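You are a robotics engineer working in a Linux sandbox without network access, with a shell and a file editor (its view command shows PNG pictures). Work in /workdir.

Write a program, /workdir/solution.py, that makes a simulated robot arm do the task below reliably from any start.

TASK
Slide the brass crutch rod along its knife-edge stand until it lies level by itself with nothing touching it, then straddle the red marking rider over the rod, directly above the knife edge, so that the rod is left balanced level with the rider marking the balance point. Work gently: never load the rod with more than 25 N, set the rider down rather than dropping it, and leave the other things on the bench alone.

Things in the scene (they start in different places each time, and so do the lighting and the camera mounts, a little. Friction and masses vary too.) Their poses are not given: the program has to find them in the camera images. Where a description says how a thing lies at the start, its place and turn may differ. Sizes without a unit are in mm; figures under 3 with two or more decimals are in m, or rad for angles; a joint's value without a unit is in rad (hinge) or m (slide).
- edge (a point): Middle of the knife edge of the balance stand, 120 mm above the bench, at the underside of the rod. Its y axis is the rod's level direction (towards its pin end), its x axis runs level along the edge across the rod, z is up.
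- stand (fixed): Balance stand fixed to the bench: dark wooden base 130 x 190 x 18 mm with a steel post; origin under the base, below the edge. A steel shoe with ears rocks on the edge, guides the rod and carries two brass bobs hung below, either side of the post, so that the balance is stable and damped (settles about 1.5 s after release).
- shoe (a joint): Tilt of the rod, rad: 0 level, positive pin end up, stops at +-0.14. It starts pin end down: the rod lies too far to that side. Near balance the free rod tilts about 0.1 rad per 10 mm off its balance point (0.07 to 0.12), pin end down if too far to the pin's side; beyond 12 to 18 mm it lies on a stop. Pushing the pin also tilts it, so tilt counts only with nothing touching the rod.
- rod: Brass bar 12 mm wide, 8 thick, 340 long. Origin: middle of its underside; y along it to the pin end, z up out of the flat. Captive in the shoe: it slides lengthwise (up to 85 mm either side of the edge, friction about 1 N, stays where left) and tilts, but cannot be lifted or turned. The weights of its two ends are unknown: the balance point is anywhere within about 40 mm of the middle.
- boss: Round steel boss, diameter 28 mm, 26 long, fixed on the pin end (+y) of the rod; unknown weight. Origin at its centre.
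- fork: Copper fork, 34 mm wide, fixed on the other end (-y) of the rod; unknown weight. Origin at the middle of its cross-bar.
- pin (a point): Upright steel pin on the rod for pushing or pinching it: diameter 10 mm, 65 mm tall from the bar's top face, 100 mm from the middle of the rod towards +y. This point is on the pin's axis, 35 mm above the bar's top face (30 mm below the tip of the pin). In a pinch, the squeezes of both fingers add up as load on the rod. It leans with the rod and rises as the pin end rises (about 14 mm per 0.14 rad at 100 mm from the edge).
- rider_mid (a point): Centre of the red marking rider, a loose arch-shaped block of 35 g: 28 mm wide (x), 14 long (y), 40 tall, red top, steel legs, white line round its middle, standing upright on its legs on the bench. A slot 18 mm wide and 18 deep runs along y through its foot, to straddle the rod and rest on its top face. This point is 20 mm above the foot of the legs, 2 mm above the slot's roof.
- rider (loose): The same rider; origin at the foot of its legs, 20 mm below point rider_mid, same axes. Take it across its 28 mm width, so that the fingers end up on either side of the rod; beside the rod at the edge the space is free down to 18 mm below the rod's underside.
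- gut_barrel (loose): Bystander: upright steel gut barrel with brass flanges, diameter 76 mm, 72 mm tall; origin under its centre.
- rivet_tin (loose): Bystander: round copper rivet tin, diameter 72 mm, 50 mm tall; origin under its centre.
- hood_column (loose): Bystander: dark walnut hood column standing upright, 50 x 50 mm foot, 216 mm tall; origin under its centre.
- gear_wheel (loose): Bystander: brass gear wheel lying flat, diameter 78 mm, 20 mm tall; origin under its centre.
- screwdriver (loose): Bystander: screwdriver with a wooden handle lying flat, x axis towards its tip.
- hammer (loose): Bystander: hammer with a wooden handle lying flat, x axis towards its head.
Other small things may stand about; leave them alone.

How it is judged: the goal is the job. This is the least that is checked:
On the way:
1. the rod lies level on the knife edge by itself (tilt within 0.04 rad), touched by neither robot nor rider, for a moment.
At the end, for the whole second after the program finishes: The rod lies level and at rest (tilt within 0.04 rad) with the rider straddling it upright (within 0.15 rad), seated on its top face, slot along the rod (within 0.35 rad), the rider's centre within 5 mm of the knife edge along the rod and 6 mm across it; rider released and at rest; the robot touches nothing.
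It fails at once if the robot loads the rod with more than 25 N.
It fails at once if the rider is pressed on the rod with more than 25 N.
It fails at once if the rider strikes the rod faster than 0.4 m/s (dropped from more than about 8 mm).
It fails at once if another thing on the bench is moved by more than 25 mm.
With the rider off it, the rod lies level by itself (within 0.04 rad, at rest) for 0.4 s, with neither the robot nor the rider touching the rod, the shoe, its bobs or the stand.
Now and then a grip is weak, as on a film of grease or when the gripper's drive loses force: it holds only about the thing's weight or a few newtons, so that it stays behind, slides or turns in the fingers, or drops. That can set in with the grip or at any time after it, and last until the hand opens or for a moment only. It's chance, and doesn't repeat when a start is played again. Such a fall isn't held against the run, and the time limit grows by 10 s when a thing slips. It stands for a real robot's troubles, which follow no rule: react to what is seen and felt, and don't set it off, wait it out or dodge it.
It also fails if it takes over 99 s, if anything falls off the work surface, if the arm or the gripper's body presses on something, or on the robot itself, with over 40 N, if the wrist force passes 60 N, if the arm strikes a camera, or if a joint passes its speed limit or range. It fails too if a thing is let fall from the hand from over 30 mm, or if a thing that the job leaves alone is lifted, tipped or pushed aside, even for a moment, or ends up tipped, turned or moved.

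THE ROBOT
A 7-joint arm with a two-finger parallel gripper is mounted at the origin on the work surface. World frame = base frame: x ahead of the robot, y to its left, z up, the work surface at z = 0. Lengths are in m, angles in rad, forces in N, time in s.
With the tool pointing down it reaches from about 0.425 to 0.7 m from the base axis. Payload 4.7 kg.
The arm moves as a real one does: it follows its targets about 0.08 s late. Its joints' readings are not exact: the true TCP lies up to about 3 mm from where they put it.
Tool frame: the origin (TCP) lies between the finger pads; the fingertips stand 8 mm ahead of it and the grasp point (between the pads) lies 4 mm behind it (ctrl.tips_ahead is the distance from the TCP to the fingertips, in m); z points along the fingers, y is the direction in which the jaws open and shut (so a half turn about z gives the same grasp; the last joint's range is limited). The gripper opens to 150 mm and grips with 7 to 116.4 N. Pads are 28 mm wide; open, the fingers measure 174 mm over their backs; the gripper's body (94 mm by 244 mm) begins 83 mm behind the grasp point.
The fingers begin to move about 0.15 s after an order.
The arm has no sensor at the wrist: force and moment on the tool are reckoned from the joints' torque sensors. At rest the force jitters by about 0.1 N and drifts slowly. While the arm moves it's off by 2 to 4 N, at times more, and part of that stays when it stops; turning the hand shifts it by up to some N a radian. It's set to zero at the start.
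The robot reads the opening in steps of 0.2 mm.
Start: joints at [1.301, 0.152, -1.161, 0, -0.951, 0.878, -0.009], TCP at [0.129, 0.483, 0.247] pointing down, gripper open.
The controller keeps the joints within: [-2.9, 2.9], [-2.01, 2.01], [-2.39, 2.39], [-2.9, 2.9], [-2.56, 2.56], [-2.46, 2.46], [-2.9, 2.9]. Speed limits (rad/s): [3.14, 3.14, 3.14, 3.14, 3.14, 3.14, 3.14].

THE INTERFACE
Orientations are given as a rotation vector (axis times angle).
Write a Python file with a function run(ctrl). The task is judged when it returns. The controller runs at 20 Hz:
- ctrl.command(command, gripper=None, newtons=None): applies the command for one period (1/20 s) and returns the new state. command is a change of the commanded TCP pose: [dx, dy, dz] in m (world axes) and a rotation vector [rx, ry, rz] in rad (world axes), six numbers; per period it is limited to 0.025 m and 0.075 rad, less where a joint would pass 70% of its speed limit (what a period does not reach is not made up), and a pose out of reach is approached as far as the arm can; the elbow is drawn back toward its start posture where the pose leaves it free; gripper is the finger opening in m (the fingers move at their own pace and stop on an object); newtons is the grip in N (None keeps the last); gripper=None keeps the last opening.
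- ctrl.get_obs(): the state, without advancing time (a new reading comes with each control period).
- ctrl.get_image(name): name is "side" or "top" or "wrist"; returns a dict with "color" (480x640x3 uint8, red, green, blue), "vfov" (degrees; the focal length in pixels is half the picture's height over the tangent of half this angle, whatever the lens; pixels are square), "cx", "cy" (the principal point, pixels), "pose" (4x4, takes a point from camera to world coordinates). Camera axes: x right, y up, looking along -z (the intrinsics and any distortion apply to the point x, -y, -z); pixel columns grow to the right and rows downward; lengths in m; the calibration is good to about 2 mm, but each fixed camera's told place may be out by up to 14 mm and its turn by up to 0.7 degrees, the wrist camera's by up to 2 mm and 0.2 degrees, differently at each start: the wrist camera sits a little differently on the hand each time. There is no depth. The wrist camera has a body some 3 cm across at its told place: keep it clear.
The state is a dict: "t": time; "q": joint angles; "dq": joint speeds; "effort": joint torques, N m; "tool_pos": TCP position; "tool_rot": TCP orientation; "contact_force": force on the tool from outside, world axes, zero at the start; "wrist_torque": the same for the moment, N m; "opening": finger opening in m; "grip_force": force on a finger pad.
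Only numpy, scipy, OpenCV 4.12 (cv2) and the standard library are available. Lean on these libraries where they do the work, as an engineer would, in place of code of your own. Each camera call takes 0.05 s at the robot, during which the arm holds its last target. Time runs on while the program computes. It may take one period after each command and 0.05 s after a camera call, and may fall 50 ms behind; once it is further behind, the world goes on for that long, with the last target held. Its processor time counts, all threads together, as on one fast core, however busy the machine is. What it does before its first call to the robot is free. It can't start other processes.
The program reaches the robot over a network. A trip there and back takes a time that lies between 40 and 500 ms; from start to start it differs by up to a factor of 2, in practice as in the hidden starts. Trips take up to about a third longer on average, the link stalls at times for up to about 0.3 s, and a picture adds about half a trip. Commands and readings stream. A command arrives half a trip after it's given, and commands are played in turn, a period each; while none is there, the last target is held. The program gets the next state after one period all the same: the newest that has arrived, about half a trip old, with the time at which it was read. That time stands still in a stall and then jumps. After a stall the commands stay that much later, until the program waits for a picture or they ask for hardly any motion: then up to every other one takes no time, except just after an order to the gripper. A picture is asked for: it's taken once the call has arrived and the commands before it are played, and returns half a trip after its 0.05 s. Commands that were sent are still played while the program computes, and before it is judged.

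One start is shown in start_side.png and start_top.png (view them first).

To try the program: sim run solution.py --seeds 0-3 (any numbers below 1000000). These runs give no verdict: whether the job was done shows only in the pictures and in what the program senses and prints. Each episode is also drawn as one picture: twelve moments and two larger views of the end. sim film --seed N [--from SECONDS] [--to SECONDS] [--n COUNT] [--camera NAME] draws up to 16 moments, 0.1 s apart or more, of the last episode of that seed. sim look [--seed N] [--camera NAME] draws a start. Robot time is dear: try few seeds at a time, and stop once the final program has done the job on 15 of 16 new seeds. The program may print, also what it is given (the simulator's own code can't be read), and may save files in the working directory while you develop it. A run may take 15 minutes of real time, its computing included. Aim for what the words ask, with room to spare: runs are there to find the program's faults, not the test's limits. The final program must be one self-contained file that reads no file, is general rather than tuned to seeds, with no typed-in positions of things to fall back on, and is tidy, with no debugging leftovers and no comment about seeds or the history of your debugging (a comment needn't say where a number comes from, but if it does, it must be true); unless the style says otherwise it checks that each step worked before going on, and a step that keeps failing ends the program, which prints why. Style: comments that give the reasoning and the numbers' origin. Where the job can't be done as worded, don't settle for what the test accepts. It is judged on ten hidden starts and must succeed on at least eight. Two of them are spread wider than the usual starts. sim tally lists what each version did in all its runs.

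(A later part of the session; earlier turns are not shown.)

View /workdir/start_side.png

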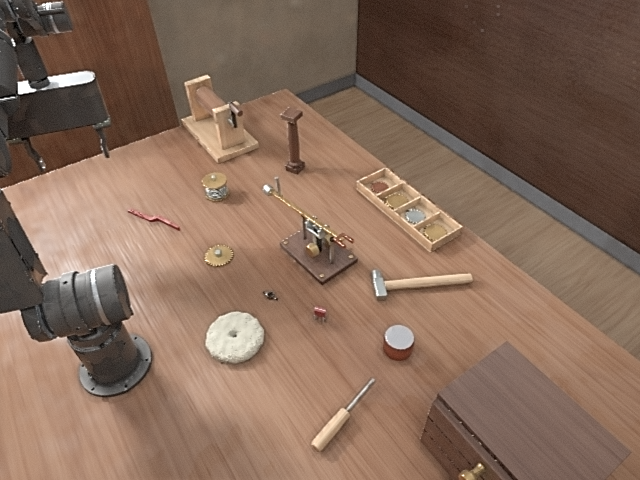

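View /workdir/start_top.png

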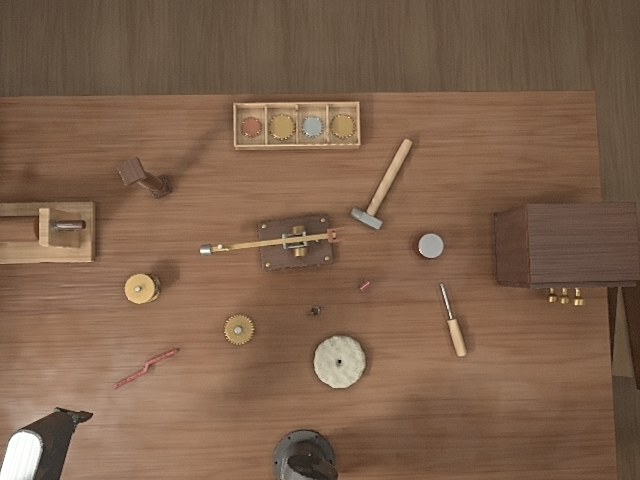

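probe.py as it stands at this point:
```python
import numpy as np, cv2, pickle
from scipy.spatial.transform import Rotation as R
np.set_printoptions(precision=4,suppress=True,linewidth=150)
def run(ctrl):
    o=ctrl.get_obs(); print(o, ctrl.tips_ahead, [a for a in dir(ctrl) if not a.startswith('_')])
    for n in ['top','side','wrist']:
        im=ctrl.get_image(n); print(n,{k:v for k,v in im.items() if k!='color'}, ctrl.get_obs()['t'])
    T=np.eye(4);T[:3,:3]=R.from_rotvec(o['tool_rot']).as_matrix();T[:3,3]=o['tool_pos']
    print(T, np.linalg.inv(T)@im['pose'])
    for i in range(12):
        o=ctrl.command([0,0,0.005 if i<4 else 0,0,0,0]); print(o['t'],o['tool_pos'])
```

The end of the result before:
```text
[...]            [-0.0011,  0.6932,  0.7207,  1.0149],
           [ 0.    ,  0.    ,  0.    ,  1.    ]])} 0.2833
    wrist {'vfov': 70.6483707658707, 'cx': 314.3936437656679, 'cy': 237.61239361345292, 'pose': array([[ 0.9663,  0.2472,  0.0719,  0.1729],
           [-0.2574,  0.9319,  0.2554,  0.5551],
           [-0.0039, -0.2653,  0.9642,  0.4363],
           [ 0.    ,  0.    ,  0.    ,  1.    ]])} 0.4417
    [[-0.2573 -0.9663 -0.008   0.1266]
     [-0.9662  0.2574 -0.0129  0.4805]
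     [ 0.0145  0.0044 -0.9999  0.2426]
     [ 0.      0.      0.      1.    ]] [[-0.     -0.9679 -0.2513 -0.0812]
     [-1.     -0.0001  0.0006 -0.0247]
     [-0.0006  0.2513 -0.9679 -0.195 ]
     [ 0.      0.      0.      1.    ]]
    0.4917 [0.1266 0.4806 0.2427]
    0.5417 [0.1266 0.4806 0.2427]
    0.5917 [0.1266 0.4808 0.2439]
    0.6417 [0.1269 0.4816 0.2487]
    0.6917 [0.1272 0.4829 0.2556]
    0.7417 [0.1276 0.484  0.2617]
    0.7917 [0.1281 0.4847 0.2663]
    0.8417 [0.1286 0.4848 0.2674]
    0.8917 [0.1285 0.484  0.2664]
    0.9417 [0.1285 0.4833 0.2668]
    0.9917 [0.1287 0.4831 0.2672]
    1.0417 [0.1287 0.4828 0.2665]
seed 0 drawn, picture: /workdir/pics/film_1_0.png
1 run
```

```bash
cd /workdir; cat > probe.py <<'E'
import numpy as np, cv2, pickle
from scipy.spatial.transform import Rotation as R
np.set_printoptions(precision=4,suppress=True,linewidth=150)
def down(yaw,tx=0,ty=0):
    return R.from_euler('z',yaw)*R.from_matrix(np.diag([-1.,1,-1]))*R.from_euler('yx',[ty,tx])
def run(ctrl):
    o=ctrl.get_obs(); st={'p':o['tool_pos'].copy(),'r':R.from_rotvec(o['tool_rot'])}
    log=[];shots=[]
    def go(p,r,T,g=None):
        p=np.array(p);p0=st['p'].copy();r0=st['r'];dv=(r*r0.inv()).as_rotvec();n=int(T*20);s0=0
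        for i in range(1,n+1):
            u=i/n;s=u**3*(10-15*u+6*u*u)
            o=ctrl.command(np.r_[(p-p0)*(s-s0),dv*(s-s0)],gripper=g);s0=s;log.append((p0+(p-p0)*s,o))
        st['p']=p;st['r']=r
        for i in range(20):
            o=ctrl.command(np.zeros(6));log.append((p,o))
        print(o['t'],o['tool_pos']-p,(R.from_rotvec(o['tool_rot'])*r.inv()).as_rotvec(),o['q'],o['contact_force'])
    def shot(n='wrist'):
        im=ctrl.get_image(n);o=ctrl.command(np.zeros(6));shots.append((n,im,o))
        T=np.eye(4);T[:3,:3]=R.from_rotvec(o['tool_rot']).as_matrix();T[:3,3]=o['tool_pos']
        if n=='wrist':
            M=np.linalg.inv(T)@im['pose'];print('   mount',M[:3,3],R.from_matrix(M[:3,:3]).as_rotvec())
    shot('top');shot('side');shot()
    go([0.2,0.46,0.36],down(1.15),1.2)
    go([0.48,0.1,0.33],down(0),2.5);shot()
    go([0.48,0.05,0.24],down(-0.35),1.5,0.04);shot();shot('side')
    go([0.54,0.05,0.24],down(-0.35,0,0.4),1.5);shot()
    go([0.50,0.0,0.24],down(-0.35,0,-0.3),1.5);shot()
    go([0.52,0.03,0.24],down(1.22),2.5,0.028);shot();shot('side')
    go([0.52,-0.06,0.22],down(-1.9),4.5,0.06);shot();shot('side')
    pickle.dump((log,shots),open('d/probe.pkl','wb'))
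E
sim run probe.py --seeds 0; python3 -c "
import pickle,cv2,numpy as np
log,sh=pickle.load(open('d/probe.pkl','rb'))
I=[s[1]['color'][...,::-1] for s in sh]
print(len(I))
cv2.imwrite('m.png',np.vstack([np.hstack(I[i*3:i*3+3]) for i in range(4)]))"
```

View /workdir/m.png

```text
seed 0: ran (26.11 s)
  peaks (forces smoothed over 0.04 s; joint_speed as a share of its limit): {'wrist_N': 2.64, 'joint_speed': 0.4}
  printed:
       mount [-0.0812 -0.0248 -0.1948] [ 2.0863 -2.0861 -0.2673]
    2.8 [0.0018 0.0035 0.0047] [ 0.0133 -0.0102  0.001 ] [ 1.1547  0.2194 -0.8153 -0.0046 -0.9479  1.1427  0.0014] [ 0.2704 -0.1714 -2.0882]
    6.3 [0.0025 0.0019 0.0039] [-0.0055 -0.0147 -0.0018] [ 0.2065  0.1603 -0.9501 -0.0093 -0.9679  1.05    0.2043] [ 2.7609 -3.2823 -1.4395]
       mount [-0.0812 -0.0248 -0.1948] [ 2.0866 -2.086  -0.2675]
    9.0083 [0.0026 0.0027 0.0041] [-0.009  -0.013  -0.0005] [ 0.1088  0.0983 -1.2227 -0.0106 -0.9617  0.8469  0.4568] [ 2.3439 -5.4815  0.1905]
       mount [-0.0812 -0.0248 -0.1948] [ 2.0863 -2.0861 -0.2674]
    11.925 [0.0028 0.0025 0.0033] [-0.0092 -0.0117  0.0011] [-0.014   0.6815 -0.5614  0.1557 -0.8286  1.4318  0.413 ] [ 4.1862 -5.3709 -2.4354]
       mount [-0.0814 -0.0247 -0.1947] [ 2.0863 -2.086  -0.2675]
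    14.65 [0.0019 0.0025 0.0032] [-0.0089 -0.0109 -0.0019] [ 0.1245 -0.1486 -1.5214 -0.1462 -0.8969  0.5944  0.4669] [ 2.7625 -5.3792  0.2255]
       mount [-0.0812 -0.0247 -0.195 ] [ 2.0864 -2.0862 -0.2668]
    18.3667 [0.002  0.0026 0.0037] [ 0.012  -0.0079 -0.0002] [ 0.0437  0.2038 -1.1141  0.012  -0.9188  0.8965 -1.1732] [ 0.1848 -1.7281 -1.4125]
       mount [-0.0812 -0.0248 -0.1948] [ 2.0864 -2.0862 -0.2674]
    24.3167 [0.0027 0.0025 0.004 ] [-0.0124  0.008  -0.0007] [-0.1071  0.2264 -1.1323 -0.0135 -0.9164  0.8732  1.7907] [-2.3855 -9.0897 -0.5531]
       mount [-0.0812 -0.0247 -0.1948] [ 2.0864 -2.0861 -0.2673]
seed 0 drawn, picture: /workdir/pics/film_2_0.png
1 run
12
```

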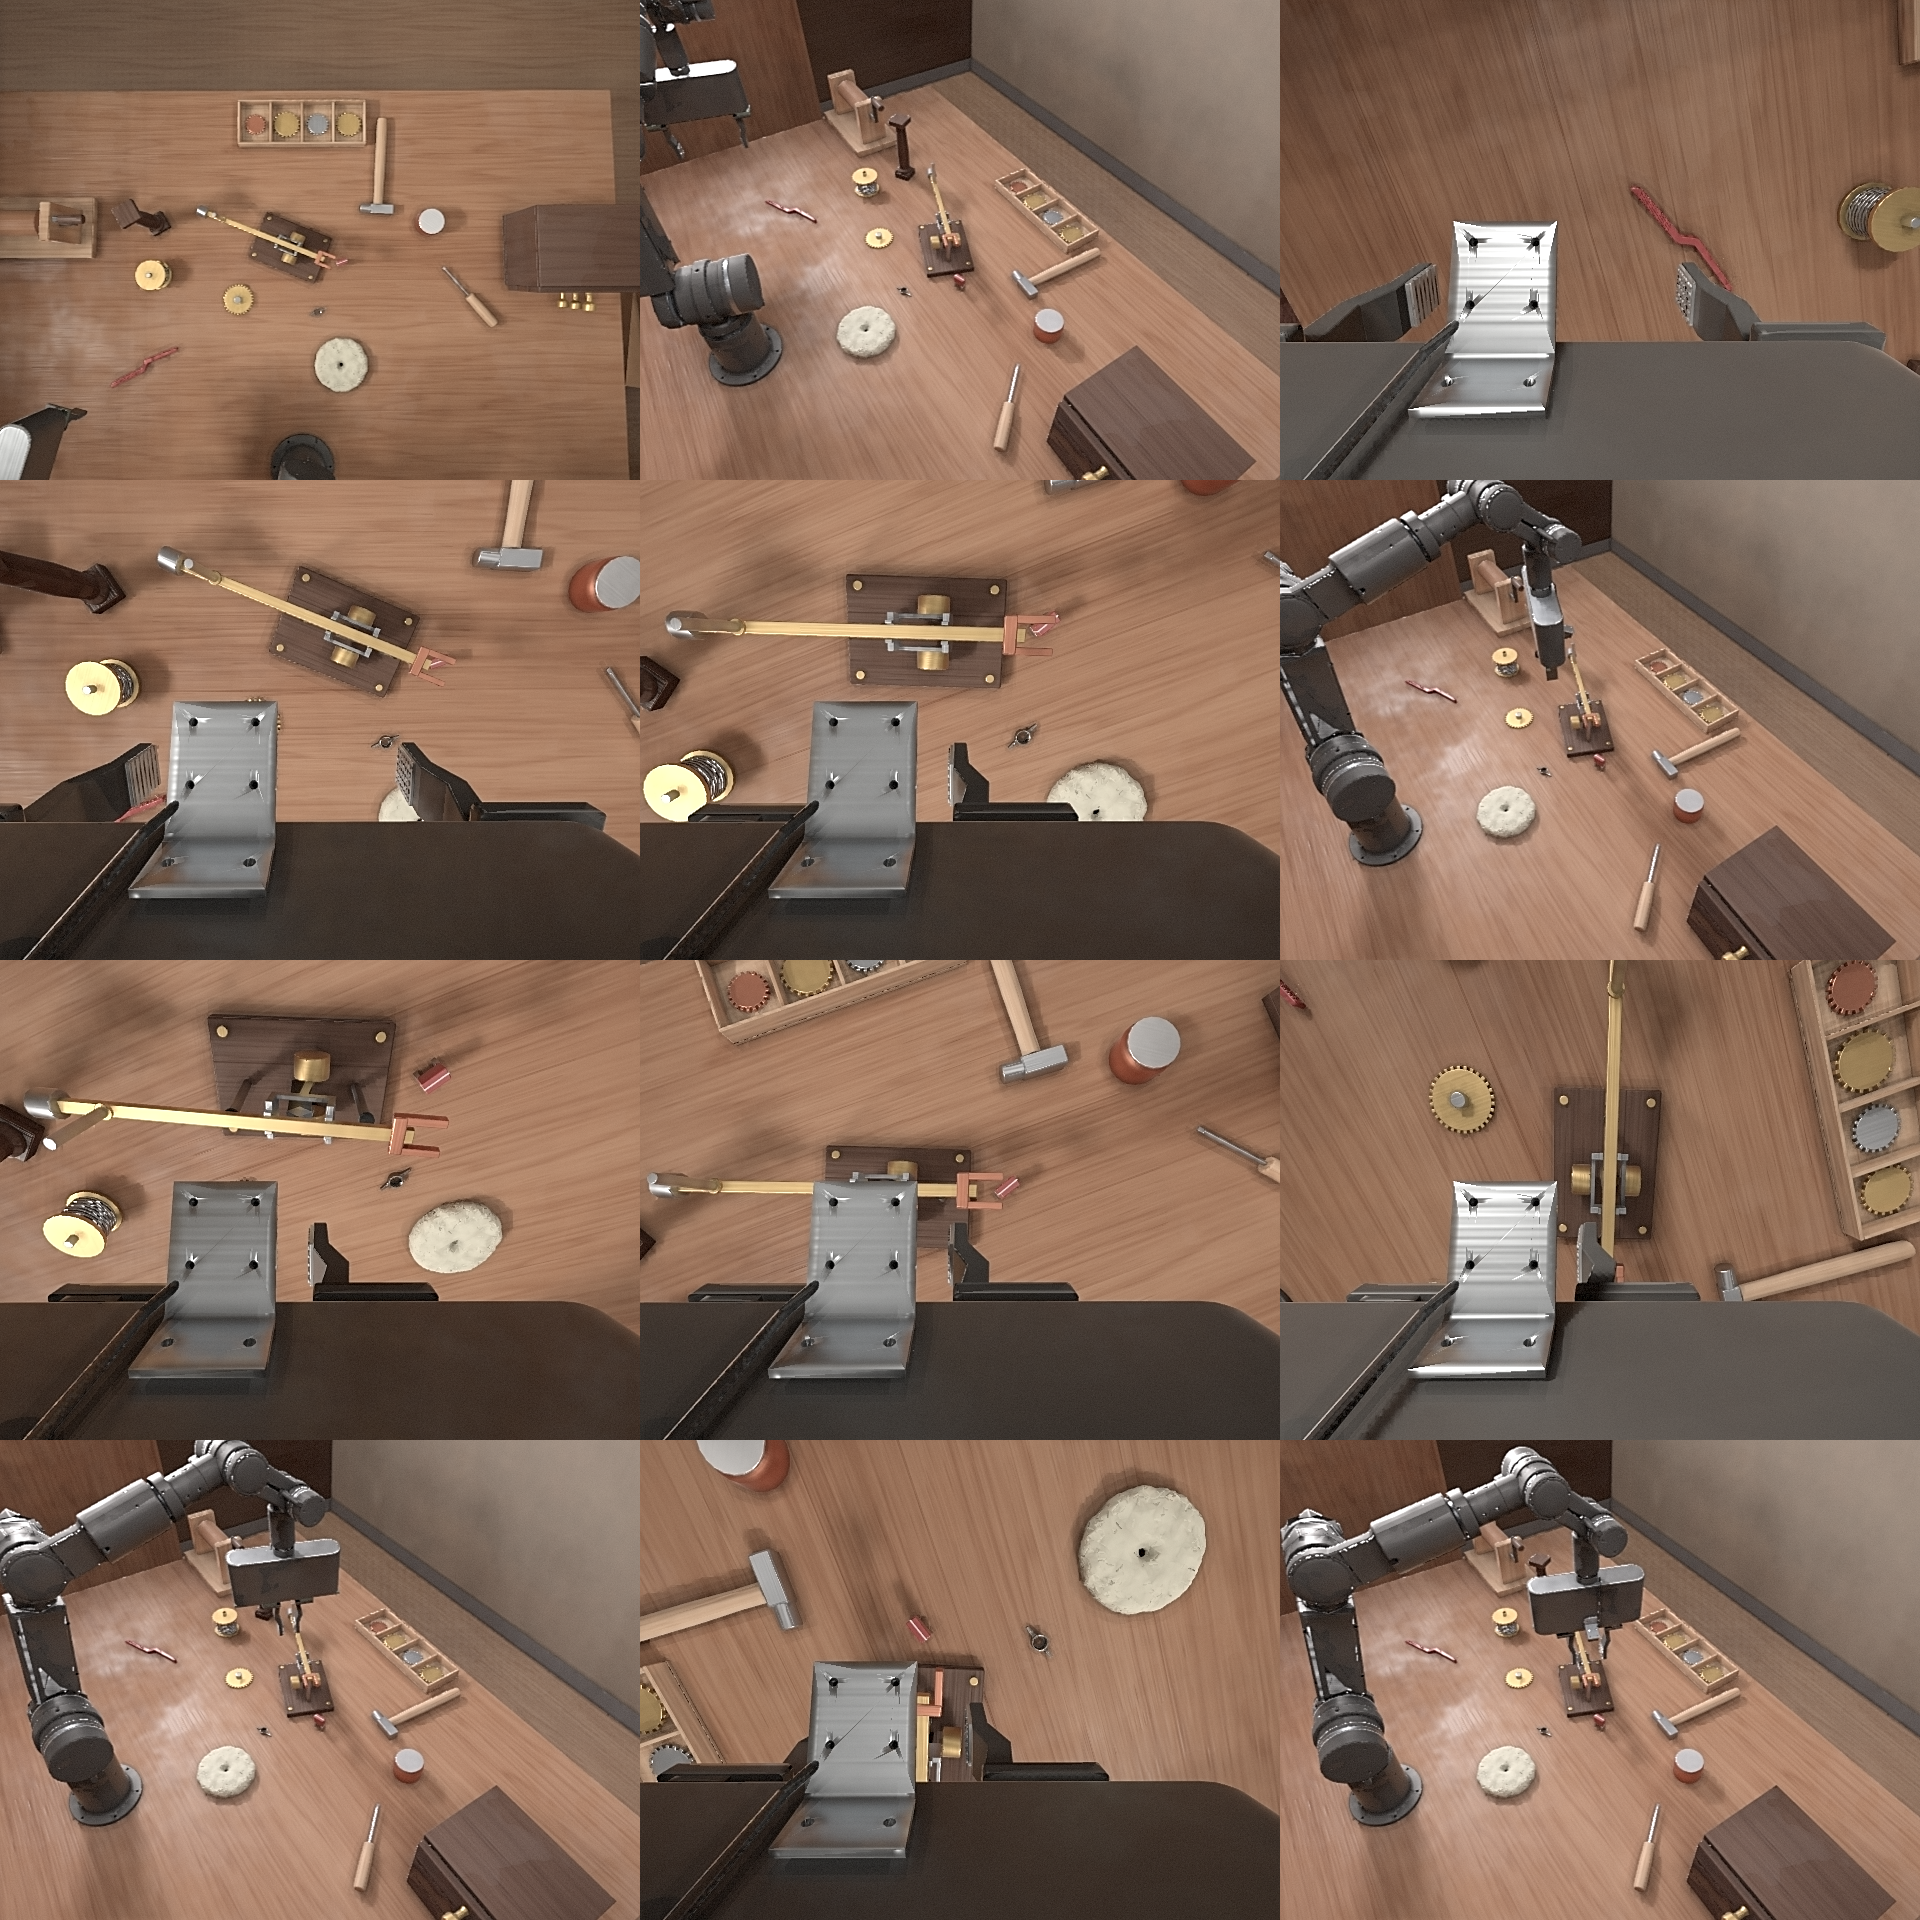

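```bash
cd /workdir; python3 -c "
import pickle,cv2,numpy as np
log,sh=pickle.load(open('d/probe.pkl','rb'))
I=[s[1]['color'][...,::-1] for s in sh]
z=lambda a,k:cv2.resize(a,None,fx=k,fy=k,interpolation=cv2.INTER_CUBIC)
cv2.imwrite('m.png',np.vstack([z(I[4][70:230,0:480],4),z(I[6][40:220,0:480],4)]))
c=np.array([s[0] for s in log]);p=np.array([s[1]['tool_pos'] for s in log]);t=np.array([s[1]['t'] for s in log]);f=np.array([s[1]['contact_force'] for s in log])
np.set_printoptions(precision=1,suppress=True,linewidth=150)
for i in range(114,166,2):print(round(t[i],2),c[i]*1e3,(p[i]-c[i])*1e3,f[i])
"
```

View /workdir/m.png

```text
6.56 [480. 100. 330.] [2.4 2.4 3.9] [ 3.  -4.  -0.8]
6.66 [480.   99.6 329.2] [2.4 2.8 4.7] [ 3.  -3.5 -0.6]
6.76 [480.   98.2 326.8] [2.4 4.1 7.1] [ 2.7 -3.3 -0.7]
6.86 [480.   95.7 322.2] [ 2.6  6.7 11.7] [ 1.3 -2.7 -0.1]
6.96 [480.   91.8 315.3] [ 3.6 10.1 14. ] [ 2.  -4.3  0.3]
7.06 [480.   86.9 306.5] [ 3.3 13.2 15.8] [ 2.2 -2.6  1.4]
7.16 [480.   81.2 296.1] [ 2.9 15.8 18.1] [ 3.8 -3.8  1.7]
7.26 [480.  75. 285.] [ 3.  15.2 19.4] [ 3.  -2.9  0.8]
7.36 [480.   68.8 273.9] [ 3.1 14.1 19.7] [ 2.8 -3.3  0.7]
7.46 [480.   63.1 263.5] [ 2.7 13.5 18.7] [ 3.2 -3.6  0.6]
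7.56 [480.   58.2 254.7] [ 2.  12.4 16.7] [ 3.1 -3.8  1.3]
7.66 [480.   54.3 247.8] [ 1.3 10.6 13.8] [ 3.2 -4.6  0.3]
7.76 [480.   51.8 243.2] [ 1.7  8.5 10.8] [ 3.7 -4.4  0.6]
7.86 [480.   50.4 240.8] [1.9 6.2 7.8] [ 4.3 -5.2  1.1]
7.96 [480.  50. 240.] [2.1 4.  5.4] [ 1.6 -5.5  0.2]
8.06 [480.  50. 240.] [2.3 2.2 4.2] [ 4.  -4.2  0.2]
8.16 [480.  50. 240.] [2.5 1.5 4. ] [ 3.5 -4.1  0.2]
8.26 [480.  50. 240.] [2.6 1.4 4.1] [ 3.1 -4.3  0.5]
8.36 [480.  50. 240.] [2.6 1.3 4.1] [ 2.8 -4.6  0.9]
8.46 [480.  50. 240.] [2.6 1.3 4.1] [ 2.7 -4.4  0.9]
8.56 [480.  50. 240.] [2.6 1.4 4.1] [ 2.6 -4.   0.9]
8.66 [480.  50. 240.] [2.6 1.9 4.1] [ 2.2 -5.2  0.3]
8.76 [480.  50. 240.] [2.6 2.3 4.1] [ 3.1 -4.9 -0.2]
8.86 [480.  50. 240.] [2.6 2.5 4.1] [ 2.9 -5.   0.2]
8.96 [480.  50. 240.] [2.6 2.6 4.1] [ 2.6 -5.3  0.1]
9.45 [480.  50. 240.] [2.6 2.7 4.1] [ 2.2 -5.7  0.2]
```

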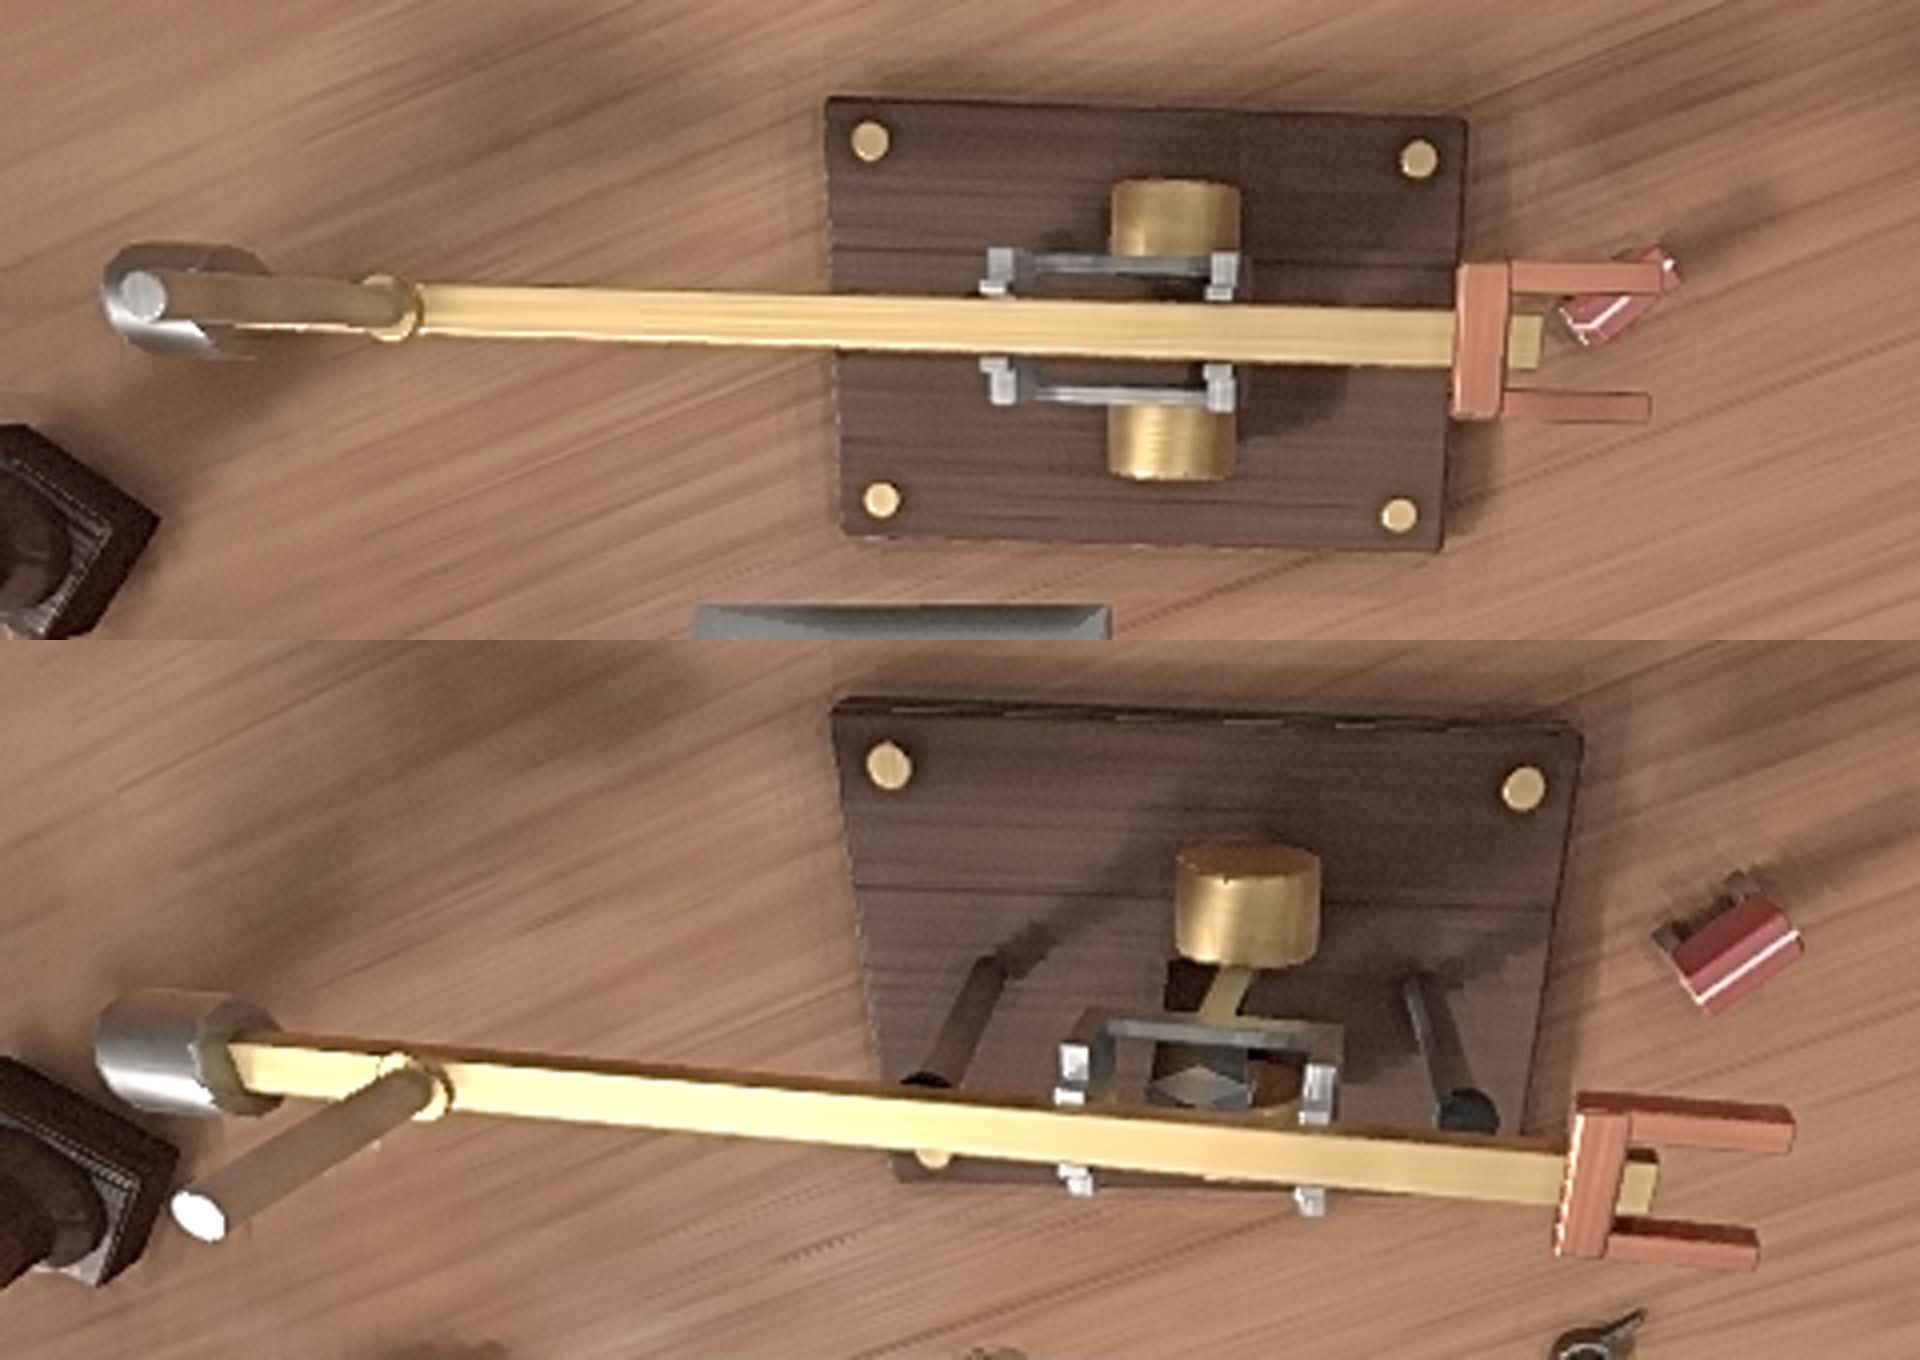

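```bash
cd /workdir; mkdir -p L; for s in $(seq 0 59); do for c in top side; do f=$(sim look --seed $s --camera $c | awk '{print $2}'); mv $f L/${c}_$s.png; done; done; python3 -c "
import cv2,numpy as np
I=[cv2.imread(f'L/top_{i}.png')[150:370,230:550] for i in range(12,60)]
for i,a in enumerate(I):cv2.putText(a,str(i+12),(5,210),0,.6,(255,255,255),1)
cv2.imwrite('m.png',np.vstack([np.hstack(I[i*6:i*6+6]) for i in range(8)]))"
```

View /workdir/m.png

```bash
cd /workdir; cat > tri.py <<'E'
import pickle,cv2,numpy as np
np.set_printoptions(precision=1,suppress=True,linewidth=150)
log,sh=pickle.load(open('d/probe.pkl','rb'))
def ray(im,uv):
    f=240/np.tan(np.radians(im['vfov']/2));d=im['pose'][:3,:3]@[(uv[0]-im['cx'])/f,-(uv[1]-im['cy'])/f,-1];return im['pose'][:3,3],d/np.linalg.norm(d)
def tri(obs):
    A=0;b=0
    for k,uv in obs:
        o,d=ray(sh[k][1],uv);M=np.eye(3)-np.outer(d,d);A=A+M;b=b+M@o
    p=np.linalg.solve(A,b)
    return p,[np.linalg.norm(np.cross(p-ray(sh[k][1],uv)[0],ray(sh[k][1],uv)[1]))*1e3 for k,uv in obs]
def cen(k,uv):
    g=sh[k][1]['color'][...,1].astype(float);u,v=uv;w=g[v-8:v+9,u-8:u+9];m=np.clip((w-np.median(w))/(np.percentile(w,92)-np.median(w)),0,1);m[m<.35]=0
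    y,x=np.mgrid[-8:9,-8:9];return (u+(m*x).sum()/m.sum(),v+(m*y).sum()/m.sum())
S=[[(3,(305,98)),(4,(217,105)),(6,(222,71)),(7,(194,195)),(8,(371,142))],
[(3,(408,141)),(4,(354,109)),(6,(381,77)),(7,(322,199)),(8,(364,270))],
[(3,(380,208)),(4,(350,198)),(10,(334,241))],
[(3,(279,168)),(4,(220,195)),(8,(284,140))]]
P=[]
for s in S:
    p,r=tri([(k,cen(k,uv)) for k,uv in s]);P.append(p);print(p*1e3,np.array(r))
    for k,uv in s:
        o,d=ray(sh[k][1],cen(k,uv));print('   ',k,(o+d*(0.019-o[2])/d[2])*1e3)
P=np.array(P);c=P.mean(0);y=(P[0]+P[3]-P[1]-P[2]);y[2]=0;y/=np.linalg.norm(y);x=np.cross(y,[0,0,1]);Rm=np.c_[x,y,[0,0,1]];c[2]=0
print(c*1e3,np.arctan2(x[1],x[0]));print((P-c)@Rm*1e3)
def two(n,a,b):
    p,r=tri([(4,((a[0]-1.5)/4,(a[1]-1.5)/4+70)),(6,((b[0]-1.5)/4,(b[1]-640-1.5)/4+40))]);q=(p-c)@Rm-[0,0,.12];t=-.14
    print(n,(p-c)@Rm*1e3,'rodframe',np.array([q[0],q[1]*np.cos(t)+q[2]*np.sin(t),-q[1]*np.sin(t)+q[2]*np.cos(t)])*1e3,np.array(r))
two('base',(826,98),(833,712));two('base',(1467,120),(1584,738))
two('pintop',(141,295),(198,1215));two('pinfoot',(392,309),(414,1087))
two('rodend',(1543,317),(1657,1165));two('rodend',(1540,370),(1652,1215))
two('fork1',(1458,264),(1576,1108));two('fork2',(1452,415),(1555,1253));two('fork3',(1508,264),(1630,1112));two('fork4',(1502,417),(1608,1258))
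two('tine',(1662,266),(1795,1125));two('tine',(1650,421),(1757,1270));two('tine',(1650,395),(1760,1243))
two('ear',(1000,262),(1074,1058));two('ear',(1224,268),(1320,1078));two('ear',(1220,395),(1310,1203))
two('bob',(1175,180),(1248,868))
E
python3 tri.py
```

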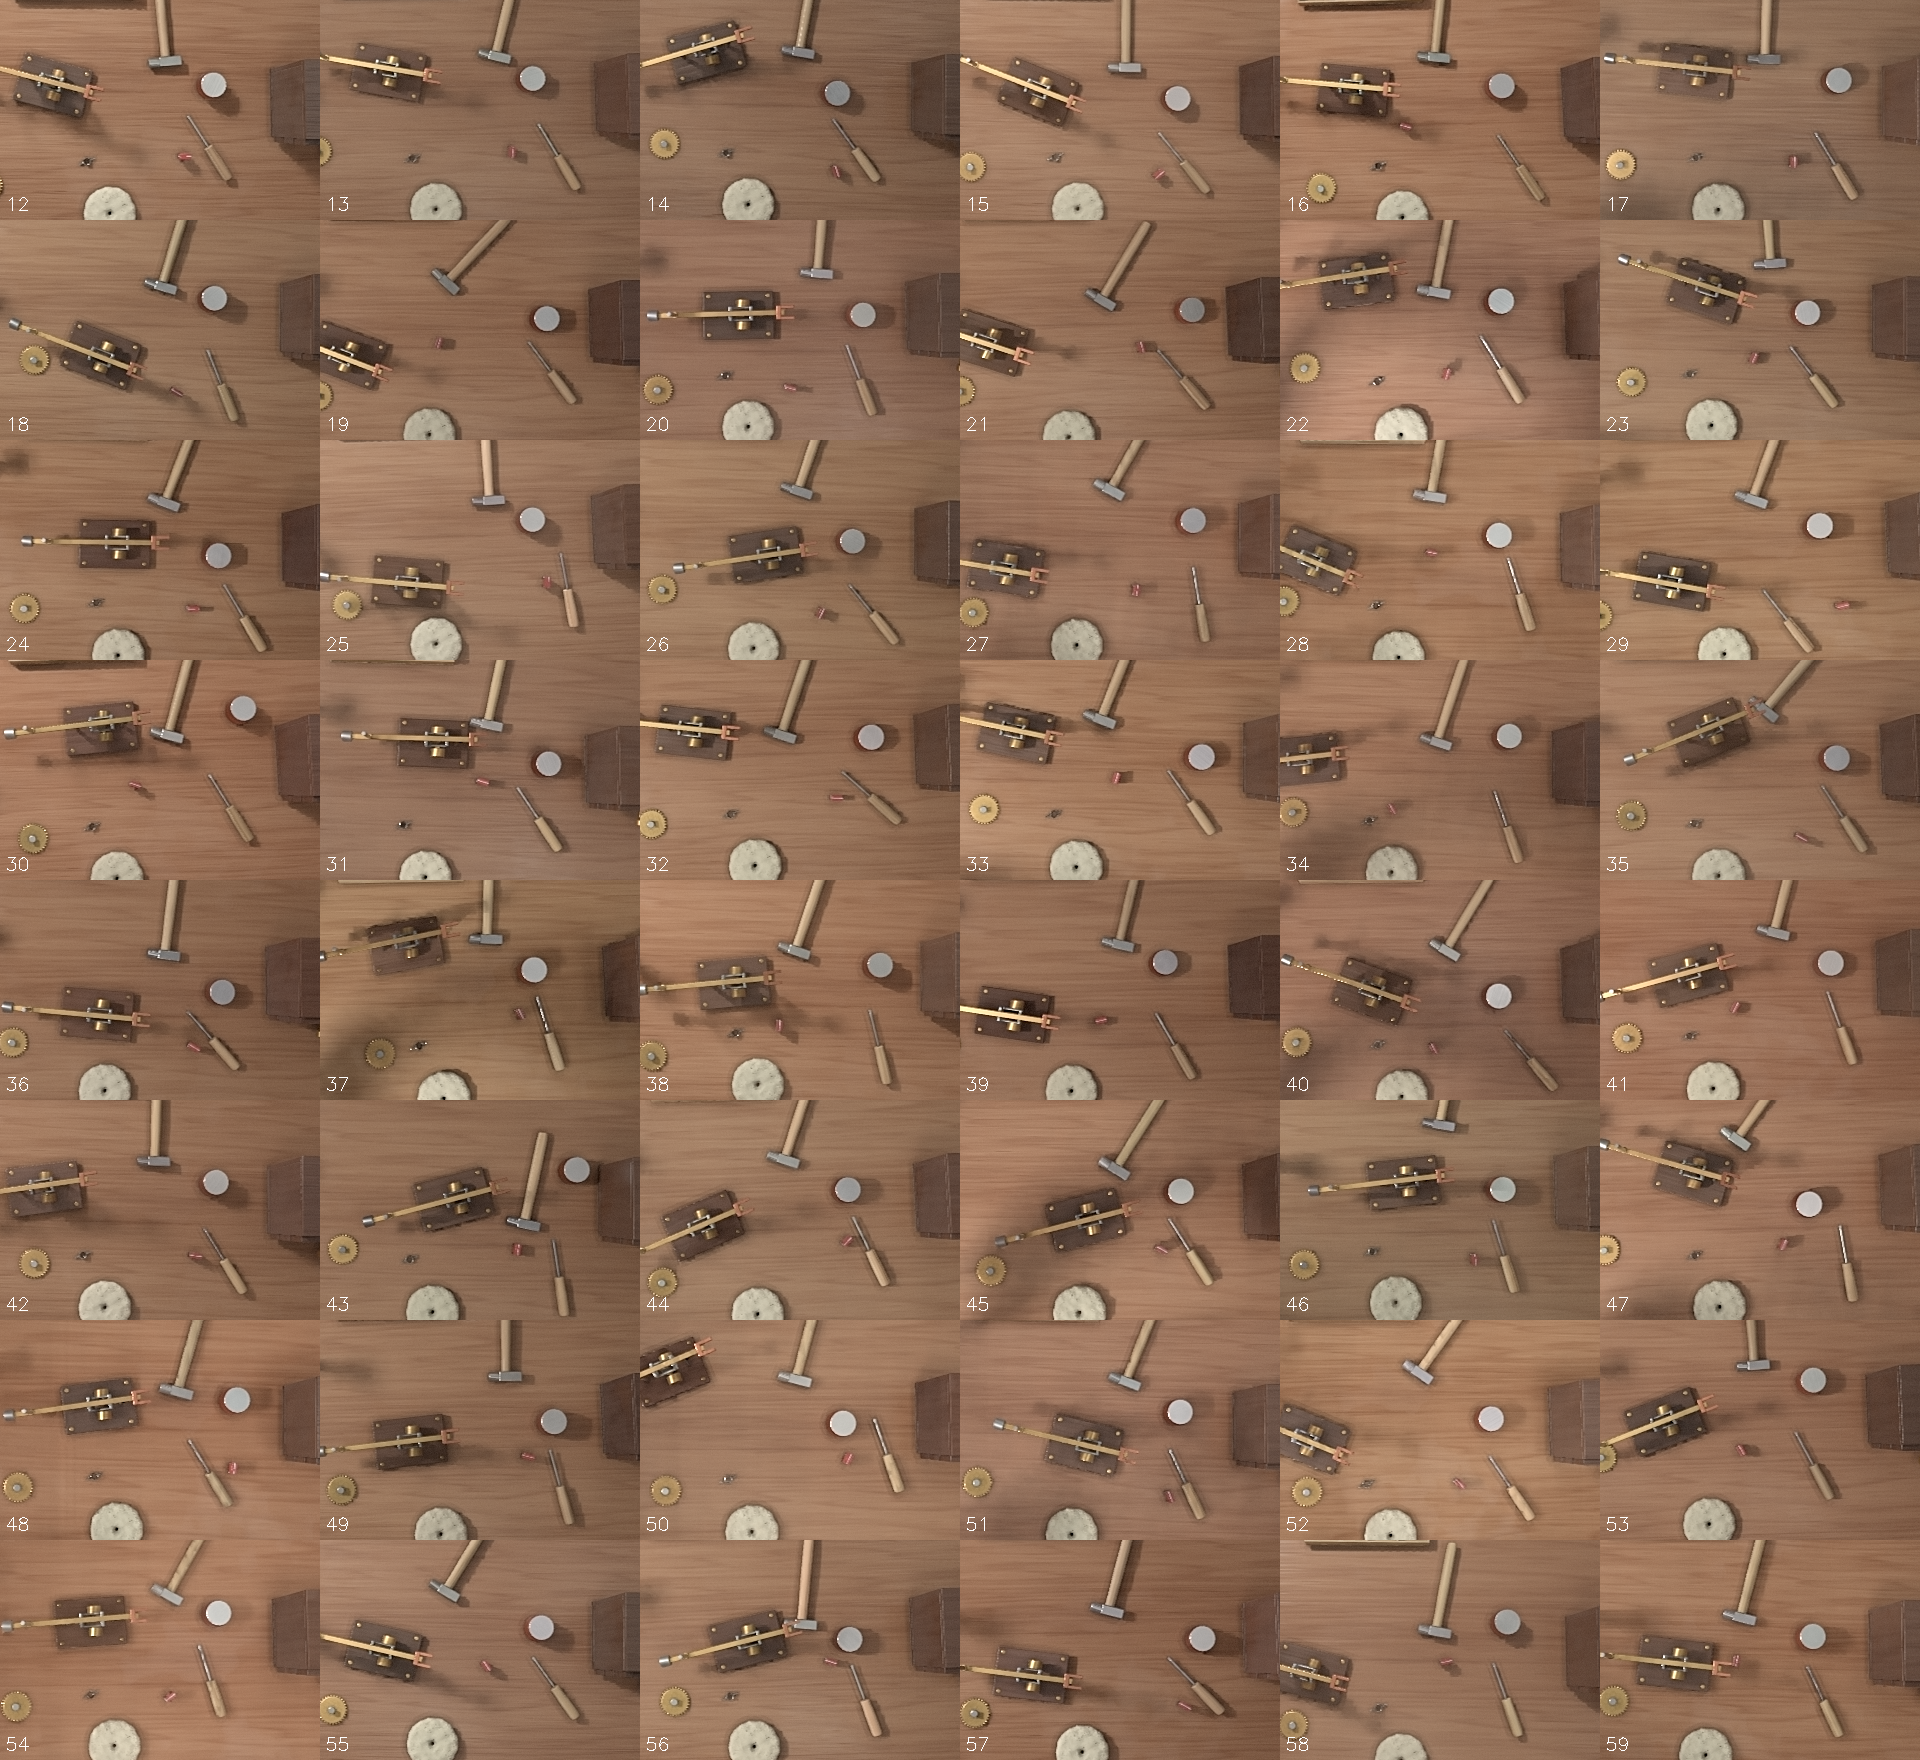

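```text
[639.8  88.3  19.8] [0.4 0.4 0.6 0.8 1.3]
    3 [639.5  88.1  19. ]
    4 [639.6  88.6  19. ]
    6 [640.  89.  19.]
    7 [639.1  88.6  19. ]
    8 [641.1  87.8  19. ]
[580.2 -60.5  20. ] [0.1 0.5 0.2 1.  1.3]
    3 [580.3 -60.9  19. ]
    4 [579.9 -60.4  19. ]
    6 [580.1 -60.4  19. ]
    7 [579.4 -60.3  19. ]
    8 [581.4 -61.6  19. ]
[483.9 -20.7  25.9] [0.  0.2 0.2]
    3 [482.9 -22.   19. ]
    4 [483.  -21.3  19. ]
    10 [483.9 -18.8  19. ]
[543.3 126.6  22.6] [0.6 0.5 1.1]
    3 [542.6 127.1  19. ]
    4 [542.8 127.9  19. ]
    8 [544.2 126.5  19. ]
[561.8  33.4   0. ] -0.38188762035741564
[[ 51.9  80.   19.8]
 [ 52.1 -80.3  20. ]
 [-52.1 -79.3  25.9]
 [-51.9  79.6  22.6]]
base [63.4 93.4 16.4] rodframe [ 63.4 106.9 -89.6] [0.1 0.1]
base [ 63.5 -94.2  15.8] rodframe [  63.5  -78.7 -116.3] [0.1 0.1]
pintop [  0.3 182.5 167.4] rodframe [  0.3 174.1  72.4] [0.3 0.3]
pinfoot [ -0.5 173.7 104.2] rodframe [ -0.5 174.2   8.6] [0.8 0.8]
rodend [  5.4 -95.3 139. ] rodframe [  5.4 -97.1   5.6] [0.1 0.1]
rodend [ -5.6 -95.9 139.9] rodframe [ -5.6 -97.7   6.3] [0.4 0.4]
fork1 [ 16.  -77.  136.4] rodframe [ 16.  -78.5   5.5] [0.2 0.2]
fork2 [-15.9 -77.5 138.7] rodframe [-15.9 -79.4   7.7] [0.3 0.3]
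fork3 [ 16.2 -87.5 138.2] rodframe [ 16.2 -89.1   5.8] [0.2 0.2]
fork4 [-15.9 -88.4 140.3] rodframe [-15.9 -90.3   7.8] [0.5 0.5]
tine [  16.6 -119.1  143. ] rodframe [  16.6 -121.2    6.2] [0.3 0.3]
tine [ -15.6 -119.4  144.2] rodframe [ -15.6 -121.6    7.3] [0.2 0.2]
tine [ -10.2 -119.3  142.3] rodframe [ -10.2 -121.3    5.5] [0.2 0.2]
ear [ 14.3  25.9 113.5] rodframe [14.3 26.5 -2.8] [0.1 0.1]
ear [ 14.3 -26.2 120.6] rodframe [ 14.3 -26.1  -3.1] [0.1 0.1]
ear [-13.9 -25.9 122.4] rodframe [-13.9 -25.9  -1.2] [0.1 0.1]
bob [ 39.7 -10.7  55.8] rodframe [ 39.7  -1.6 -65.1] [0.3 0.3]
```

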